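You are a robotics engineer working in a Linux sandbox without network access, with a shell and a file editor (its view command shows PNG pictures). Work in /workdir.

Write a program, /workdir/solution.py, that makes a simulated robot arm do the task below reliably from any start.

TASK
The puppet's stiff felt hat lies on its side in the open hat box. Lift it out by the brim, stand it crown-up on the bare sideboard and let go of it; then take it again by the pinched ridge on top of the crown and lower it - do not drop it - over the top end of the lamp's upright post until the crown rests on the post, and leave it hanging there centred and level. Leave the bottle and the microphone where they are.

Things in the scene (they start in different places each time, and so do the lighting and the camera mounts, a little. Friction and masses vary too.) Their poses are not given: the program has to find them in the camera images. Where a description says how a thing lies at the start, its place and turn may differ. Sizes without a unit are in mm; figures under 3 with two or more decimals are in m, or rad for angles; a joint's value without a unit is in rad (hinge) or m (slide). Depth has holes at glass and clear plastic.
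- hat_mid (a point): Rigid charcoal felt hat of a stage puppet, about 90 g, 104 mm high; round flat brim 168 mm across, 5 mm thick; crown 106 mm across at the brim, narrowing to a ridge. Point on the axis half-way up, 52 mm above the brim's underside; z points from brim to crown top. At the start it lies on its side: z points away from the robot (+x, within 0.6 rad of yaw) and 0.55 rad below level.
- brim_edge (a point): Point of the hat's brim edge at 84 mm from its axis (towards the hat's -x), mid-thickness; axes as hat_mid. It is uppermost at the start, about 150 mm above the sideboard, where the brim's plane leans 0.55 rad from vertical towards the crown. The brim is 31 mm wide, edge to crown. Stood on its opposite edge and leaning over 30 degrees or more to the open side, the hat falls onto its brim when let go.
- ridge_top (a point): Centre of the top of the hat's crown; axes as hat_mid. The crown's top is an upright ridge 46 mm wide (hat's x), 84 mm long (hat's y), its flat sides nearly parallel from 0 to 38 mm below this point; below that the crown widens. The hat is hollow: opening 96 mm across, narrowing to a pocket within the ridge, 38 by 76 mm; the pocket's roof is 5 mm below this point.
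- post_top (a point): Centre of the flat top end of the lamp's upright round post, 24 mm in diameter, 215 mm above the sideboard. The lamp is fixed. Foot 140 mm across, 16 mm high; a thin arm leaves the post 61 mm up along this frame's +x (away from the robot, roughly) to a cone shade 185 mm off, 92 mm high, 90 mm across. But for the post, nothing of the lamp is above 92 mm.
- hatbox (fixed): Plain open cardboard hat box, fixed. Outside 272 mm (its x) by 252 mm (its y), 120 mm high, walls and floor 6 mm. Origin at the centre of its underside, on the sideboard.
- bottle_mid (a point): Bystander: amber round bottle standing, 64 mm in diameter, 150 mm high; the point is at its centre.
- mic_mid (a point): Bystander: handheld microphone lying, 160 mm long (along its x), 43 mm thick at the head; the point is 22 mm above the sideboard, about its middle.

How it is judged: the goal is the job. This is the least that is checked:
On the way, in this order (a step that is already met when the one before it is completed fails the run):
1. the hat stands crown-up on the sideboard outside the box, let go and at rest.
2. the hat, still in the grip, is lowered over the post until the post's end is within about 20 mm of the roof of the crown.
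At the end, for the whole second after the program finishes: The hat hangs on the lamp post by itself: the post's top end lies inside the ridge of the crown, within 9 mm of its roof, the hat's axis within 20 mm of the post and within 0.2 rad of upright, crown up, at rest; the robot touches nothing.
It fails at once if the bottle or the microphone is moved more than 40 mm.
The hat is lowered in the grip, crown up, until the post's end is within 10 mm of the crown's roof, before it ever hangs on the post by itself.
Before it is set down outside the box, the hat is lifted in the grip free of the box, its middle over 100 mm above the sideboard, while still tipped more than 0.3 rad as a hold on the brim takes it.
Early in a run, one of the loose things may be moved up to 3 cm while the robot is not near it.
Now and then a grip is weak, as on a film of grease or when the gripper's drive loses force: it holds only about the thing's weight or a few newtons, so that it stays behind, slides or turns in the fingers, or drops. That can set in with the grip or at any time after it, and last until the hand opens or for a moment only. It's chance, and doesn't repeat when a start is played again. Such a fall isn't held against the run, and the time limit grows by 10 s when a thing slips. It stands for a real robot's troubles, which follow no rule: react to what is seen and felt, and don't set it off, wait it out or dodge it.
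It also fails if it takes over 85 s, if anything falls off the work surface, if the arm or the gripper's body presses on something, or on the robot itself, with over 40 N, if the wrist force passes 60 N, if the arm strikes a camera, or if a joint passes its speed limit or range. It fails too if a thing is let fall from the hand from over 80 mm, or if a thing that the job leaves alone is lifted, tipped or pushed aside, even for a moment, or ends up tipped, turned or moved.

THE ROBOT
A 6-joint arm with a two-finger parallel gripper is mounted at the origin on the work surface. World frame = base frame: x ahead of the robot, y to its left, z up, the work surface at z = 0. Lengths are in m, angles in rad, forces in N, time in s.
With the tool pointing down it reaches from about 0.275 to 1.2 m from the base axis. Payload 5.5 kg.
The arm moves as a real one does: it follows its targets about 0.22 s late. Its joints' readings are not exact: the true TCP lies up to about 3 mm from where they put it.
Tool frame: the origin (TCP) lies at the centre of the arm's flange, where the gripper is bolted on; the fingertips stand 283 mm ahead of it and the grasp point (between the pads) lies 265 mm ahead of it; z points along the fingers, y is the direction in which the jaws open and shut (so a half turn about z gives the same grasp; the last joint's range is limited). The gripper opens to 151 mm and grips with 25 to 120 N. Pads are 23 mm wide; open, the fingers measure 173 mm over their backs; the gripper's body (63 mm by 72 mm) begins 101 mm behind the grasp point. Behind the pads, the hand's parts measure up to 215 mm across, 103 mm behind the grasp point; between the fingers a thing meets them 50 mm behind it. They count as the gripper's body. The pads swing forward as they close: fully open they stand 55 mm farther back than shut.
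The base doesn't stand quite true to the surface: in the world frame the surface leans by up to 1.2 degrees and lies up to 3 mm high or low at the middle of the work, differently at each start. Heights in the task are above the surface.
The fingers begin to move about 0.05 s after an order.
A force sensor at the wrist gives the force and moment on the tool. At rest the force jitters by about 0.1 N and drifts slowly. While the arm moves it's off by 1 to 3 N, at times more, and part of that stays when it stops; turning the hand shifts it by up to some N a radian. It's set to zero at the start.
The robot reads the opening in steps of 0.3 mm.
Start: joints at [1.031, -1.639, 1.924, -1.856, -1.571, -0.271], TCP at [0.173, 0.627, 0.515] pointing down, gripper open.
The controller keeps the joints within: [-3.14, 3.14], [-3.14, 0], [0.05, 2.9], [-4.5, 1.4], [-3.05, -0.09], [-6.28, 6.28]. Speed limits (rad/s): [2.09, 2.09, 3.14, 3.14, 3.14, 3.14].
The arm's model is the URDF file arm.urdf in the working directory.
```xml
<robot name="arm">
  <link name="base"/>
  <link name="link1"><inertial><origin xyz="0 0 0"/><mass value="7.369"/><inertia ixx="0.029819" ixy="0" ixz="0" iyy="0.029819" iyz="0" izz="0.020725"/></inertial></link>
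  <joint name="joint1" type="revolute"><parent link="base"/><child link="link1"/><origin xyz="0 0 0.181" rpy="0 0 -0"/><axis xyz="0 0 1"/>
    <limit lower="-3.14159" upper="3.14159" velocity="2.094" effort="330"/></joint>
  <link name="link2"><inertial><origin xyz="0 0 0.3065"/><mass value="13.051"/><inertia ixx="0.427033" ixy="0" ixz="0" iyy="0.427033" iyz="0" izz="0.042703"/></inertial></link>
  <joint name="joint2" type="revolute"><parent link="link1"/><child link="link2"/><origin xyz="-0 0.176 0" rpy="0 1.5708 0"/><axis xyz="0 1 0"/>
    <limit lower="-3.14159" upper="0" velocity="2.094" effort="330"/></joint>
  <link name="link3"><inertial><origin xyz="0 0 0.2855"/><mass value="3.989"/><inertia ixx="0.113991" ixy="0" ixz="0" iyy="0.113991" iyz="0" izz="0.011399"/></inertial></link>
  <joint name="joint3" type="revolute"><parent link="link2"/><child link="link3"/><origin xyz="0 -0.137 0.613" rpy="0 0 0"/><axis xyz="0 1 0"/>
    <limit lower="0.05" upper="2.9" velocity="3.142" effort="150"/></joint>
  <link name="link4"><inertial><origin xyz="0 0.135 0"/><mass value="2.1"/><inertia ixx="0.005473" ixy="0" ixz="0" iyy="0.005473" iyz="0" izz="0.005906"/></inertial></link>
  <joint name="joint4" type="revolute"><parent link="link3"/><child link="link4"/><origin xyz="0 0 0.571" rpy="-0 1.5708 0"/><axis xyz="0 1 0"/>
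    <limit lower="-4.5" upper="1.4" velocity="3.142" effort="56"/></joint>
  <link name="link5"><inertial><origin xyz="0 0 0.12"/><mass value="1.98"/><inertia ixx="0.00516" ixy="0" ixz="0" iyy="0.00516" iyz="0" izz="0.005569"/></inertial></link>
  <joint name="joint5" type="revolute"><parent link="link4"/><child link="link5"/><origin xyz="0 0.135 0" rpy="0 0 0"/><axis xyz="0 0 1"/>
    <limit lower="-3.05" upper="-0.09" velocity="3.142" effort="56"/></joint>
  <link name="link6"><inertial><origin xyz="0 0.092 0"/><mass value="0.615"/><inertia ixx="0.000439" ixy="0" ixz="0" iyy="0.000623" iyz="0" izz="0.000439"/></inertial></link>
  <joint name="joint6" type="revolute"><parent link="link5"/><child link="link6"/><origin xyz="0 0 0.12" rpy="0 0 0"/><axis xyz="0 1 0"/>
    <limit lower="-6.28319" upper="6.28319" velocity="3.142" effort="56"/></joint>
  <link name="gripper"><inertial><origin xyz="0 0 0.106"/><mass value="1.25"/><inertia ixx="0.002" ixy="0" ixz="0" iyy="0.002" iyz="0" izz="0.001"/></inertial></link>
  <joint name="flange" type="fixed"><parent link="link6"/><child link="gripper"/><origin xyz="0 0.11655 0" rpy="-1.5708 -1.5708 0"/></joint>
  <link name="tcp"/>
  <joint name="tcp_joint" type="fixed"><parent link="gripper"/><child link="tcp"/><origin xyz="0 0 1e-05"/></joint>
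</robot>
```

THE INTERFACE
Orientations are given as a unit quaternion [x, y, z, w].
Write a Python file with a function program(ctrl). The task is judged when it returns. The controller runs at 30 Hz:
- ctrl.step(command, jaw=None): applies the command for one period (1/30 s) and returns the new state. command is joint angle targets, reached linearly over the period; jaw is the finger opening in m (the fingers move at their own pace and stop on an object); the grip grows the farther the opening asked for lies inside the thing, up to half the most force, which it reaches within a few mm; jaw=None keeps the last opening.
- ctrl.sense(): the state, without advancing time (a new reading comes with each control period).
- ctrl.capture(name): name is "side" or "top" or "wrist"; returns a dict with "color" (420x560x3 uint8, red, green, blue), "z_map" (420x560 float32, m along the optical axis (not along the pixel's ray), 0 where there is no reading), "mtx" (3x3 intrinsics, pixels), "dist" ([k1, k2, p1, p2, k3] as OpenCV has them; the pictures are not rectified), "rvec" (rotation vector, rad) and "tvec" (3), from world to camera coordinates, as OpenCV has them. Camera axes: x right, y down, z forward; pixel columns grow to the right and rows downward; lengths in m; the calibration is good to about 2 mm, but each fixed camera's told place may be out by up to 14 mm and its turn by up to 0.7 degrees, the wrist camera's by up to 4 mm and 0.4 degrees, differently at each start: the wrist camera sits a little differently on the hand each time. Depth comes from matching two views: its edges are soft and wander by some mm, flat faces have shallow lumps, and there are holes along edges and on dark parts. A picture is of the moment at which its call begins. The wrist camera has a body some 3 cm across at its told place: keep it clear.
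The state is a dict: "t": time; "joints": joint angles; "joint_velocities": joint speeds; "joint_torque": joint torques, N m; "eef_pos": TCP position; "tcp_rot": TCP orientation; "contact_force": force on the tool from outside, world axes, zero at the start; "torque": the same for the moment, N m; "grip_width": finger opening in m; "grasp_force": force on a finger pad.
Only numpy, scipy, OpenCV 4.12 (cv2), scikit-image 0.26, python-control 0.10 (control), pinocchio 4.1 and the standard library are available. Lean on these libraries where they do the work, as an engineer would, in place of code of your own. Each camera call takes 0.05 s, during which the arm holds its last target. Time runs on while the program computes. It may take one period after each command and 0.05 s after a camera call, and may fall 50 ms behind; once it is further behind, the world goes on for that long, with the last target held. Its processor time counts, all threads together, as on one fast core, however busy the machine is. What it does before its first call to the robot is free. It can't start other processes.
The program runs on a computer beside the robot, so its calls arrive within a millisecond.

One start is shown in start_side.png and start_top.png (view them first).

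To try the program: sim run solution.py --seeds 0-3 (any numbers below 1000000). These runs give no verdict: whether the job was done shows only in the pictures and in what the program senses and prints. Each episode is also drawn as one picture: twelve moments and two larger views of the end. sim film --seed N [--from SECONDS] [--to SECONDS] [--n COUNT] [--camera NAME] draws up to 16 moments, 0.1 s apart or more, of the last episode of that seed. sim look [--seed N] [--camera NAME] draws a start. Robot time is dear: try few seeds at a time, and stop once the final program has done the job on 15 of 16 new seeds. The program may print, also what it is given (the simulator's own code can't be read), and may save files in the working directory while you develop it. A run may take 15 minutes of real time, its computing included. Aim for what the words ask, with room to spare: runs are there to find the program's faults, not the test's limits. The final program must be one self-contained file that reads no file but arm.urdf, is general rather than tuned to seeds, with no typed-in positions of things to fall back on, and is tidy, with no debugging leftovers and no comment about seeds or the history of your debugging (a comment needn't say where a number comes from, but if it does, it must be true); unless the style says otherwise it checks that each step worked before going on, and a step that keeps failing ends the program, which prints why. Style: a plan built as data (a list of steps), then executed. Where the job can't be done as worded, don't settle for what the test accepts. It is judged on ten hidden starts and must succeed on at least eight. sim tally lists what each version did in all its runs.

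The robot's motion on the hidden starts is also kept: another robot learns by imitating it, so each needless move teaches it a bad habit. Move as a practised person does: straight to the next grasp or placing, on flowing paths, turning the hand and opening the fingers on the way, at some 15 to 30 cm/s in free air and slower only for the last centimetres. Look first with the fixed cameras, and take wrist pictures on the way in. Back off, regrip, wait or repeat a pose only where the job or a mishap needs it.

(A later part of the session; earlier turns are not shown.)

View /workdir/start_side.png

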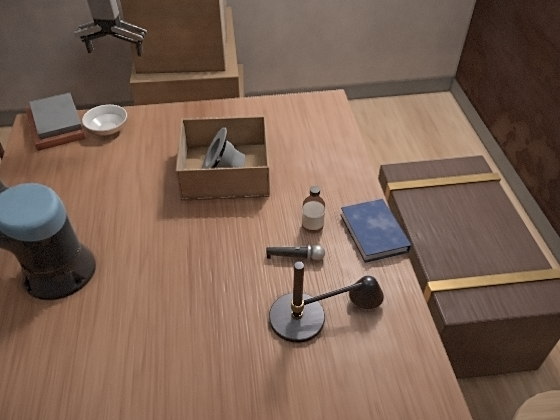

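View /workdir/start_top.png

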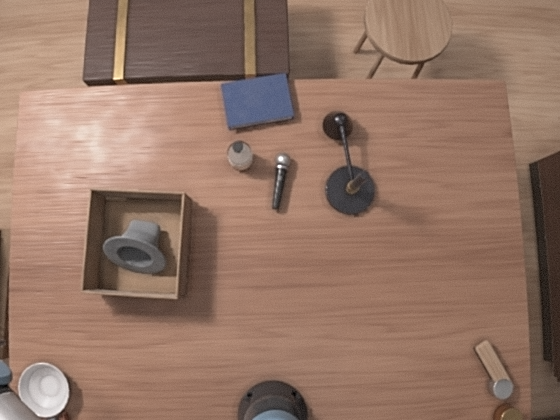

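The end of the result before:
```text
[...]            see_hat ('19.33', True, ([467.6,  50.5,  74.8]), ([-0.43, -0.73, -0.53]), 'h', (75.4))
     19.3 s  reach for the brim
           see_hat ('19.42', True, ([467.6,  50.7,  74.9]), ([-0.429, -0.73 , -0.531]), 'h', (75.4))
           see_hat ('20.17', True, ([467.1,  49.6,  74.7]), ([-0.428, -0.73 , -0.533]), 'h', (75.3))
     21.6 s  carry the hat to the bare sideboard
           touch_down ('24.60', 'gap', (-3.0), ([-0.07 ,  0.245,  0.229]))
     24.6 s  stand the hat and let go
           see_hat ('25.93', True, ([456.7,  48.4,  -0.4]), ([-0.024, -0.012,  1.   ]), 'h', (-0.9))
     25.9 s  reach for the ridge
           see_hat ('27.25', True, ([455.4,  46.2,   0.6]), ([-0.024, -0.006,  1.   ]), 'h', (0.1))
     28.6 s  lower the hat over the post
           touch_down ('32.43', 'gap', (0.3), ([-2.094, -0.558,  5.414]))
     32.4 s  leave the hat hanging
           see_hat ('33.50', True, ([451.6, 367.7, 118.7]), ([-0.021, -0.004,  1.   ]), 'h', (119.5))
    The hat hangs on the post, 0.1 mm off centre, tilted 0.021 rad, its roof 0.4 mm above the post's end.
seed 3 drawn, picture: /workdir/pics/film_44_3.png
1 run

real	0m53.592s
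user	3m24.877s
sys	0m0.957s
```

```bash
cd /workdir; awk 'length>120{print FNR": "length}' solution.py; python3 -m pyflakes solution.py 2>&1 | head; grep -n -i -E "seed|debug|todo" solution.py; md5sum solution.py; sim run solution.py --seeds 100-107 | grep -v -E "s  (look|reach|grip|carry|stand|lower|leave)|printed"
```

```text
454db4e7ba511678f28c8c2ff4f6bc82  solution.py
seed 100: ran (19.16 s, 0.09 s of it while the program computed)
  peaks (forces smoothed over 0.04 s; joint_speed as a share of its limit): {'wrist_N': 15.37, 'joint_speed': 0.48}
    The hat hangs on the post, 0.5 mm off centre, tilted 0.010 rad, its roof 0.3 mm above the post's end.
seed 101: ran (20.53 s, 0.1 s of it while the program computed)
  peaks (forces smoothed over 0.04 s; joint_speed as a share of its limit): {'wrist_N': 15.69, 'joint_speed': 0.42}
    The hat hangs on the post, 0.6 mm off centre, tilted 0.022 rad, its roof 0.3 mm above the post's end.
seed 102: ran (21.95 s, 0.2 s of it while the program computed)
  peaks (forces smoothed over 0.04 s; joint_speed as a share of its limit): {'wrist_N': 15.21, 'joint_speed': 0.42}
     12.9 s  failed to lower the hat over the post: the hat slipped from the fingers
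     12.9 s  find the hat again
    The hat hangs on the post, 0.6 mm off centre, tilted 0.014 rad, its roof 0.6 mm above the post's end.
seed 103: ran (20.77 s, 0.2 s of it while the program computed)
  peaks (forces smoothed over 0.04 s; joint_speed as a share of its limit): {'wrist_N': 15.13, 'joint_speed': 0.5}
    The hat hangs on the post, 0.1 mm off centre, tilted 0.010 rad, its roof -0.0 mm above the post's end.
seed 104: ran (19.31 s, 0.14 s of it while the program computed)
  peaks (forces smoothed over 0.04 s; joint_speed as a share of its limit): {'wrist_N': 14.6, 'joint_speed': 0.44}
    The hat hangs on the post, 0.5 mm off centre, tilted 0.014 rad, its roof 0.5 mm above the post's end.
seed 105: ran (18.12 s, 0.09 s of it while the program computed)
  peaks (forces smoothed over 0.04 s; joint_speed as a share of its limit): {'wrist_N': 15.67, 'joint_speed': 0.36}
    The hat hangs on the post, 0.2 mm off centre, tilted 0.007 rad, its roof 0.8 mm above the post's end.
seed 106: ran (19.8 s, 0.08 s of it while the program computed)
  peaks (forces smoothed over 0.04 s; joint_speed as a share of its limit): {'wrist_N': 15.44, 'joint_speed': 0.45}
    The hat hangs on the post, 0.5 mm off centre, tilted 0.017 rad, its roof 0.5 mm above the post's end.
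seed 107: ran (19.44 s, 0.07 s of it while the program computed)
  peaks (forces smoothed over 0.04 s; joint_speed as a share of its limit): {'wrist_N': 16.46, 'joint_speed': 0.5}
    The hat hangs on the post, 0.3 mm off centre, tilted 0.013 rad, its roof -0.5 mm above the post's end.
seed 100 drawn, picture: /workdir/pics/film_52_100.png
seed 101 drawn, picture: /workdir/pics/film_52_101.png
seed 102 drawn, picture: /workdir/pics/film_52_102.png
seed 103 drawn, picture: /workdir/pics/film_52_103.png
seed 104 drawn, picture: /workdir/pics/film_52_104.png
seed 105 drawn, picture: /workdir/pics/film_52_105.png
seed 106 drawn, picture: /workdir/pics/film_52_106.png
seed 107 drawn, picture: /workdir/pics/film_52_107.png
8 run
```

```bash
cd /workdir; sim run solution.py --seeds 108-115 | grep -v -E "s  (look|reach|grip|carry|stand|lower|leave)|printed"
python3 - <<'E'
import cv2,glob,numpy as np
for name,rng in (('a',range(100,108)),('b',range(108,116))):
    rows=[]
    for s in rng:
        im=cv2.imread(sorted(glob.glob(f'pics/film_*_{s}.png'))[-1])
        t=lambda k:im[(k//4)*225:(k//4+1)*225,(k%4)*300:(k%4+1)*300]
        r=np.hstack([t(0),t(4),t(7),t(11),cv2.resize(im[675:,:600],(300,225)),cv2.resize(im[675:,600:],(300,225))]); cv2.putText(r,str(s),(5,215),0,.7,(0,255,255),2); rows.append(r)
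    cv2.imwrite(f'dev/{name}.png',np.vstack(rows))
E
```

View /workdir/dev/a.png

View /workdir/dev/b.png

```text
seed 108: ran (19.18 s, 0.08 s of it while the program computed)
  peaks (forces smoothed over 0.04 s; joint_speed as a share of its limit): {'wrist_N': 14.18, 'joint_speed': 0.42}
    The hat hangs on the post, 0.1 mm off centre, tilted 0.021 rad, its roof 0.1 mm above the post's end.
seed 109: ran (22.87 s, 0.12 s of it while the program computed)
  peaks (forces smoothed over 0.04 s; joint_speed as a share of its limit): {'wrist_N': 16.61, 'joint_speed': 0.49}
     14.5 s  failed to lower the hat over the post: the hat slipped from the fingers
     14.5 s  find the hat again
    The hat hangs on the post, 0.6 mm off centre, tilted 0.015 rad, its roof -1.0 mm above the post's end.
seed 110: ran (20.14 s, 0.07 s of it while the program computed)
  peaks (forces smoothed over 0.04 s; joint_speed as a share of its limit): {'wrist_N': 16.45, 'joint_speed': 0.43}
    The hat hangs on the post, 0.2 mm off centre, tilted 0.029 rad, its roof -0.5 mm above the post's end.
seed 111: ran (18.99 s, 0.07 s of it while the program computed)
  peaks (forces smoothed over 0.04 s; joint_speed as a share of its limit): {'wrist_N': 19.12, 'joint_speed': 0.44}
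     12.4 s  failed to lower the hat over the post: the hand met something
     12.4 s  find the hat again
    The hat hangs on the post, 0.6 mm off centre, tilted 0.007 rad, its roof 0.5 mm above the post's end.
seed 112: ran (18.93 s, 0.23 s of it while the program computed)
  peaks (forces smoothed over 0.04 s; joint_speed as a share of its limit): {'wrist_N': 13.99, 'joint_speed': 0.45}
    The hat hangs on the post, 0.2 mm off centre, tilted 0.018 rad, its roof 0.2 mm above the post's end.
seed 113: ran (19.3 s, 0.1 s of it while the program computed)
  peaks (forces smoothed over 0.04 s; joint_speed as a share of its limit): {'wrist_N': 16.88, 'joint_speed': 0.49}
    The hat hangs on the post, 0.7 mm off centre, tilted 0.011 rad, its roof 1.4 mm above the post's end.
seed 114: ran (21.08 s, 0.08 s of it while the program computed)
  peaks (forces smoothed over 0.04 s; joint_speed as a share of its limit): {'wrist_N': 14.16, 'joint_speed': 0.45}
    The hat hangs on the post, 0.2 mm off centre, tilted 0.012 rad, its roof 0.0 mm above the post's end.
seed 115: ran (19.82 s, 0.1 s of it while the program computed)
  peaks (forces smoothed over 0.04 s; joint_speed as a share of its limit): {'wrist_N': 16.96, 'joint_speed': 0.49}
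    The hat hangs on the post, 0.1 mm off centre, tilted 0.013 rad, its roof -0.1 mm above the post's end.
seed 108 drawn, picture: /workdir/pics/film_60_108.png
seed 109 drawn, picture: /workdir/pics/film_60_109.png
seed 110 drawn, picture: /workdir/pics/film_60_110.png
seed 111 drawn, picture: /workdir/pics/film_60_111.png
seed 112 drawn, picture: /workdir/pics/film_60_112.png
seed 113 drawn, picture: /workdir/pics/film_60_113.png
seed 114 drawn, picture: /workdir/pics/film_60_114.png
seed 115 drawn, picture: /workdir/pics/film_60_115.png
8 run
```

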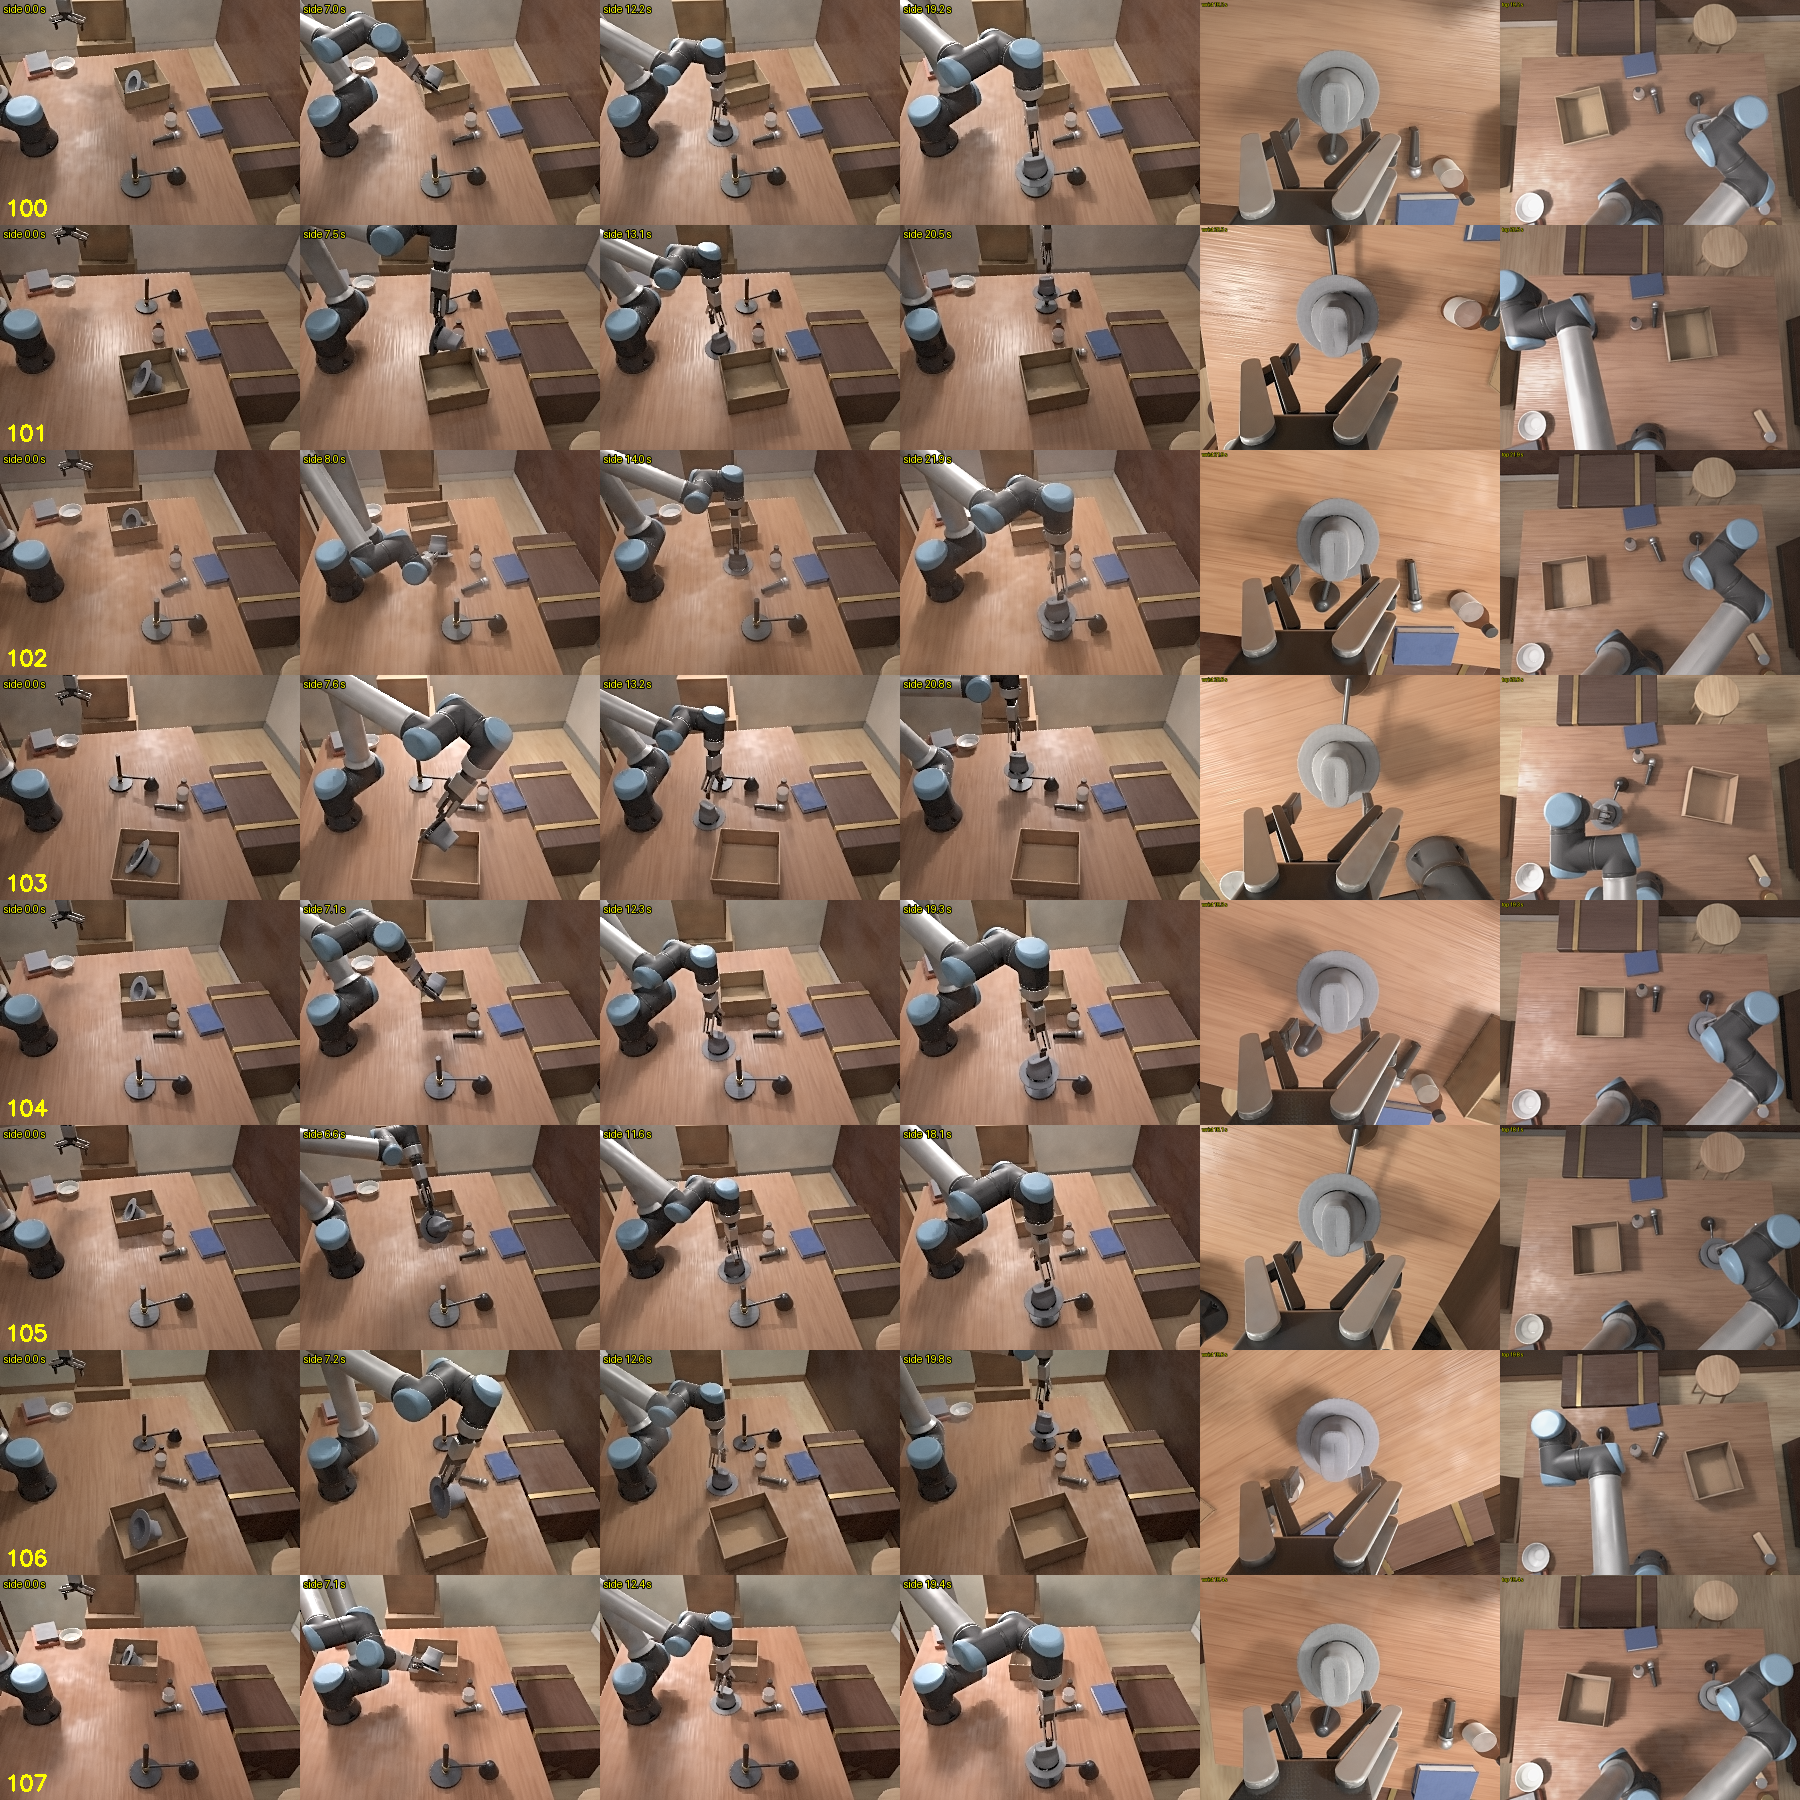

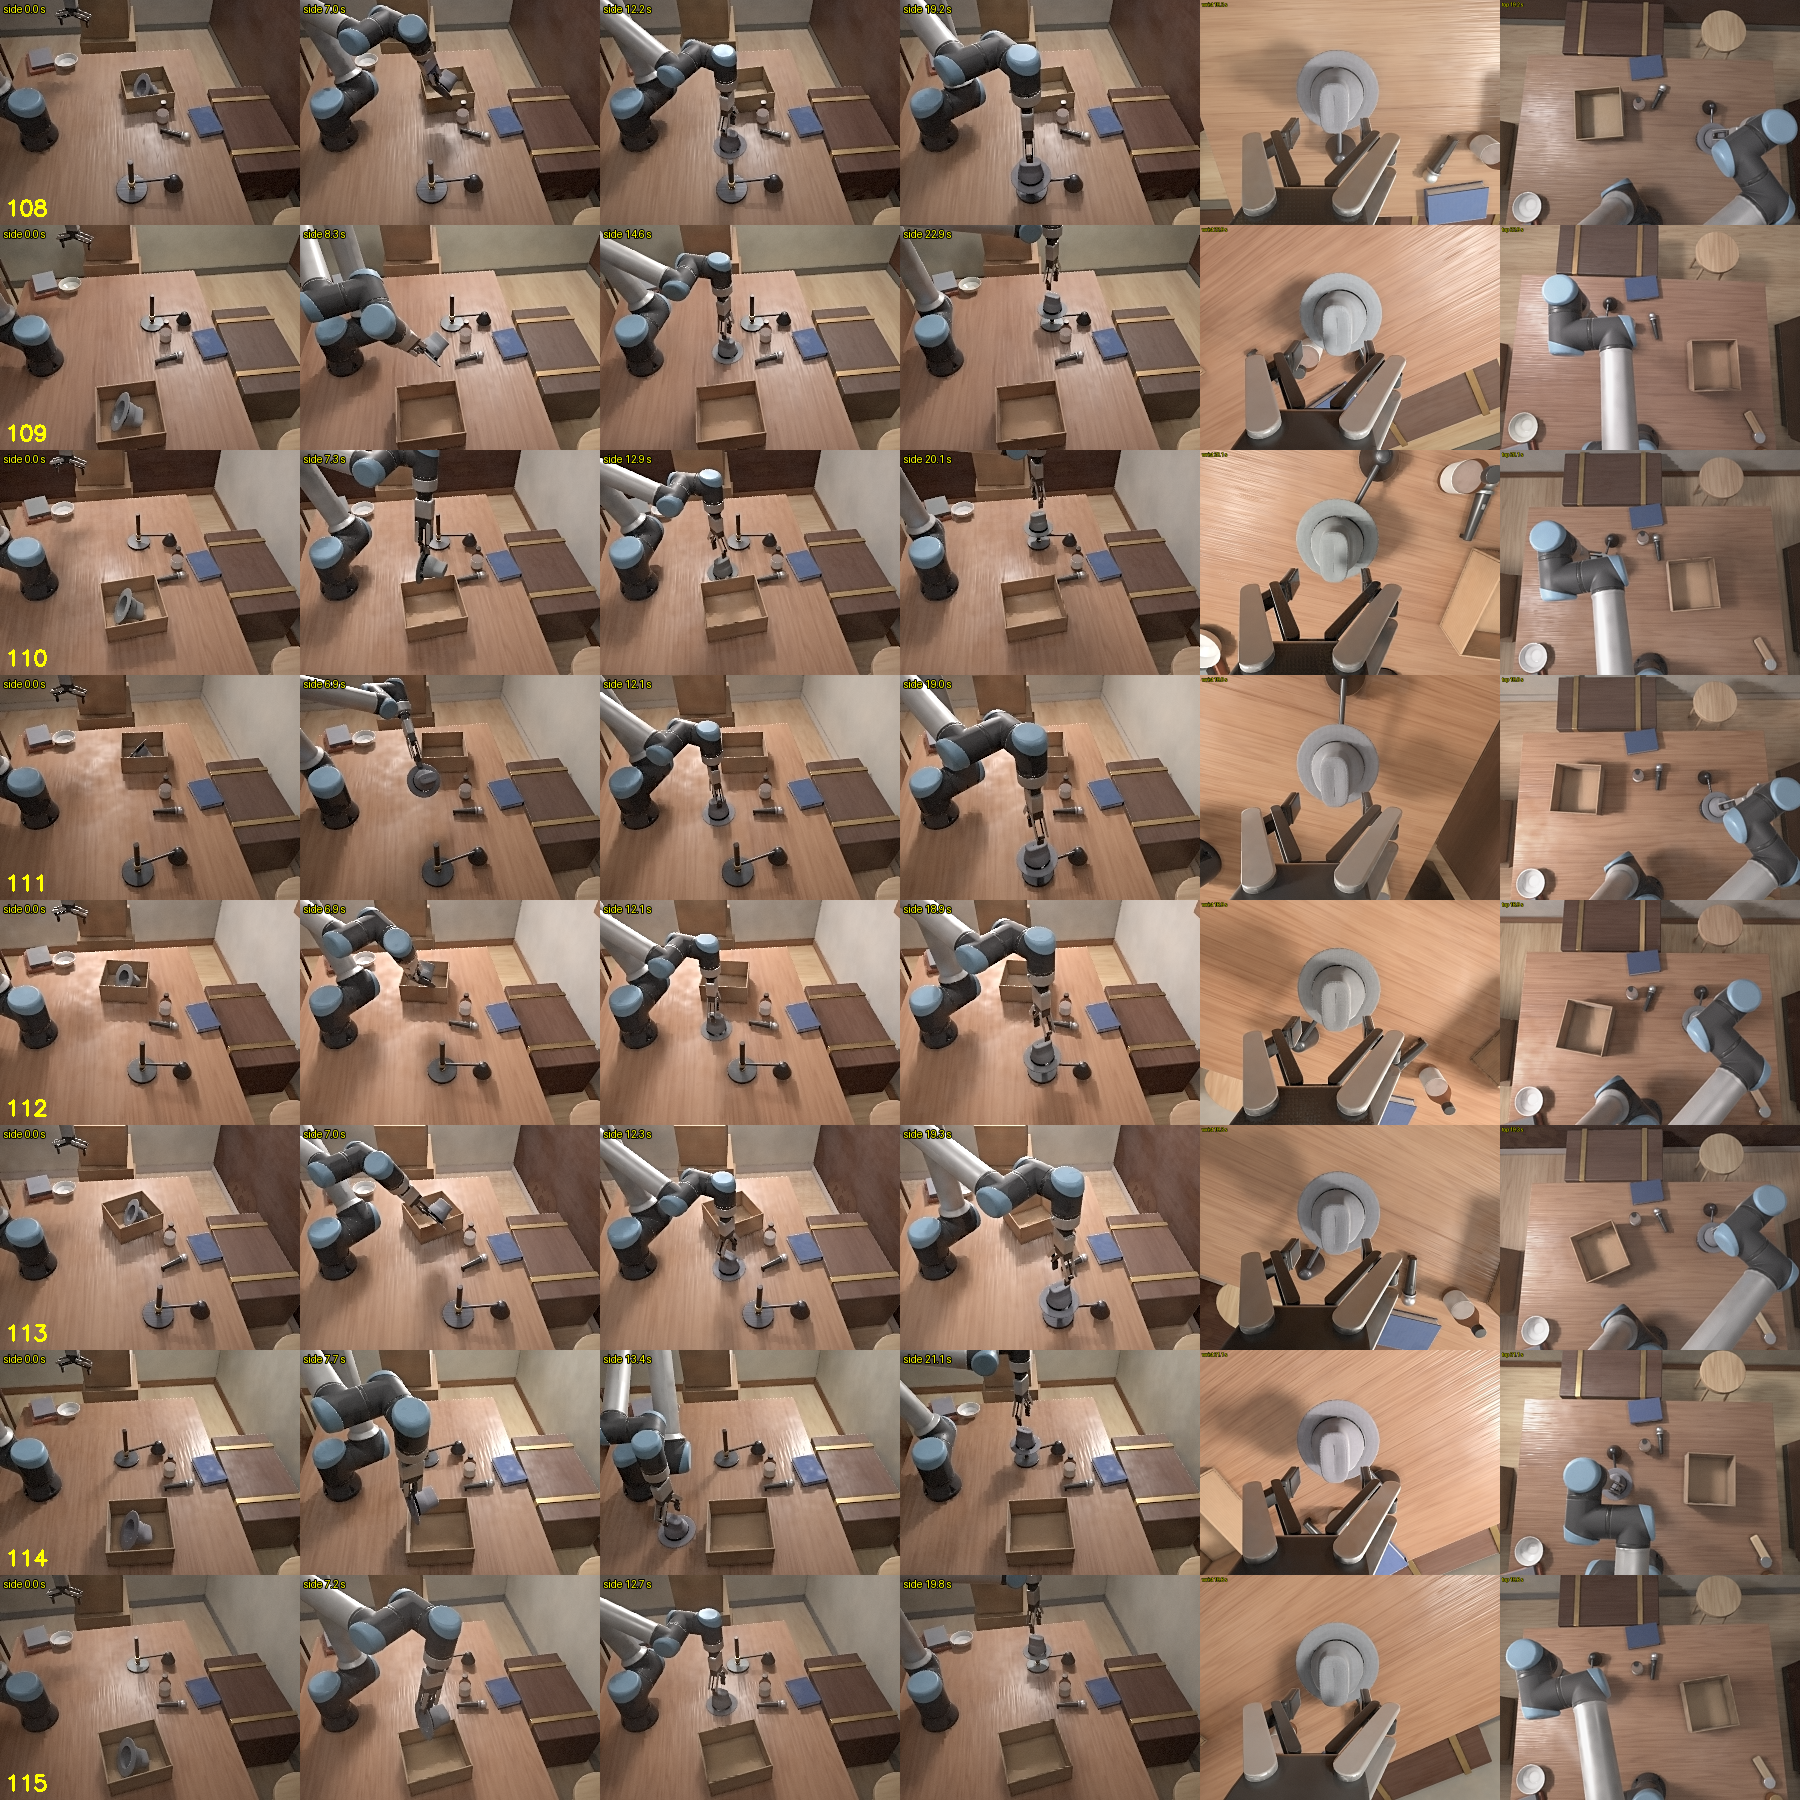

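```bash
cd /workdir; sim film --seed 111 --from 11.8 --to 13.3 --n 16 --camera wrist; sim tally solution.py; md5sum solution.py
```

```text
picture: /workdir/pics/part_1_111.png
version 1, dev/cap.py: 6 runs, on seeds 0-5; peak wrist force 0 N, highest fall 0 mm, largest shift of a thing to be left alone 0 mm
version 2, dev/explore.py: 1 runs, on seeds 2; peak wrist force 16 N, highest fall 19 mm, largest shift of a thing to be left alone 0 mm
version 3, dev/cap.py: 16 runs, on seeds 6-21; peak wrist force 0 N, highest fall 0 mm, largest shift of a thing to be left alone 0 mm
version 4, dev/rec.py: 12 runs, on seeds 2-3,7,9,21-27; peak wrist force 18 N, highest fall 5 mm, largest shift of a thing to be left alone 0 mm
version 5, dev/drop.py: 7 runs, on seeds 0-1,4-6,8,10; peak wrist force 17 N, highest fall 99 mm, largest shift of a thing to be left alone 0 mm
version 6, dev/flip.py: 1 runs, on seeds 3; peak wrist force 16 N, highest fall 8 mm, largest shift of a thing to be left alone 0 mm
version 7, dev/flip.py: 1 runs, on seeds 3; peak wrist force 14 N, highest fall 7 mm, largest shift of a thing to be left alone 0 mm
version 8, solution.py as it stands: 16 runs, on seeds 100-115; peak wrist force 19 N, highest fall 6 mm, largest shift of a thing to be left alone 0 mm
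454db4e7ba511678f28c8c2ff4f6bc82  solution.py
```

View /workdir/pics/part_1_111.png

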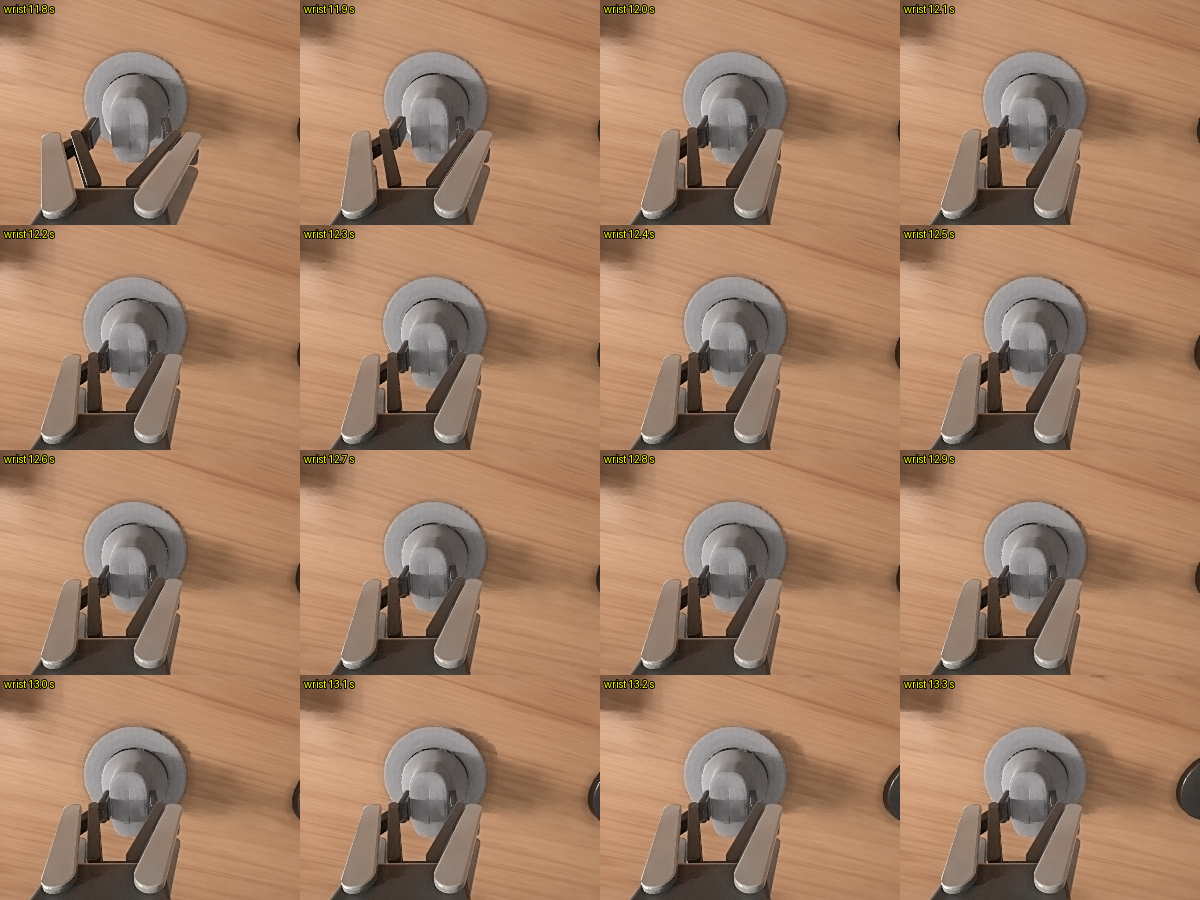

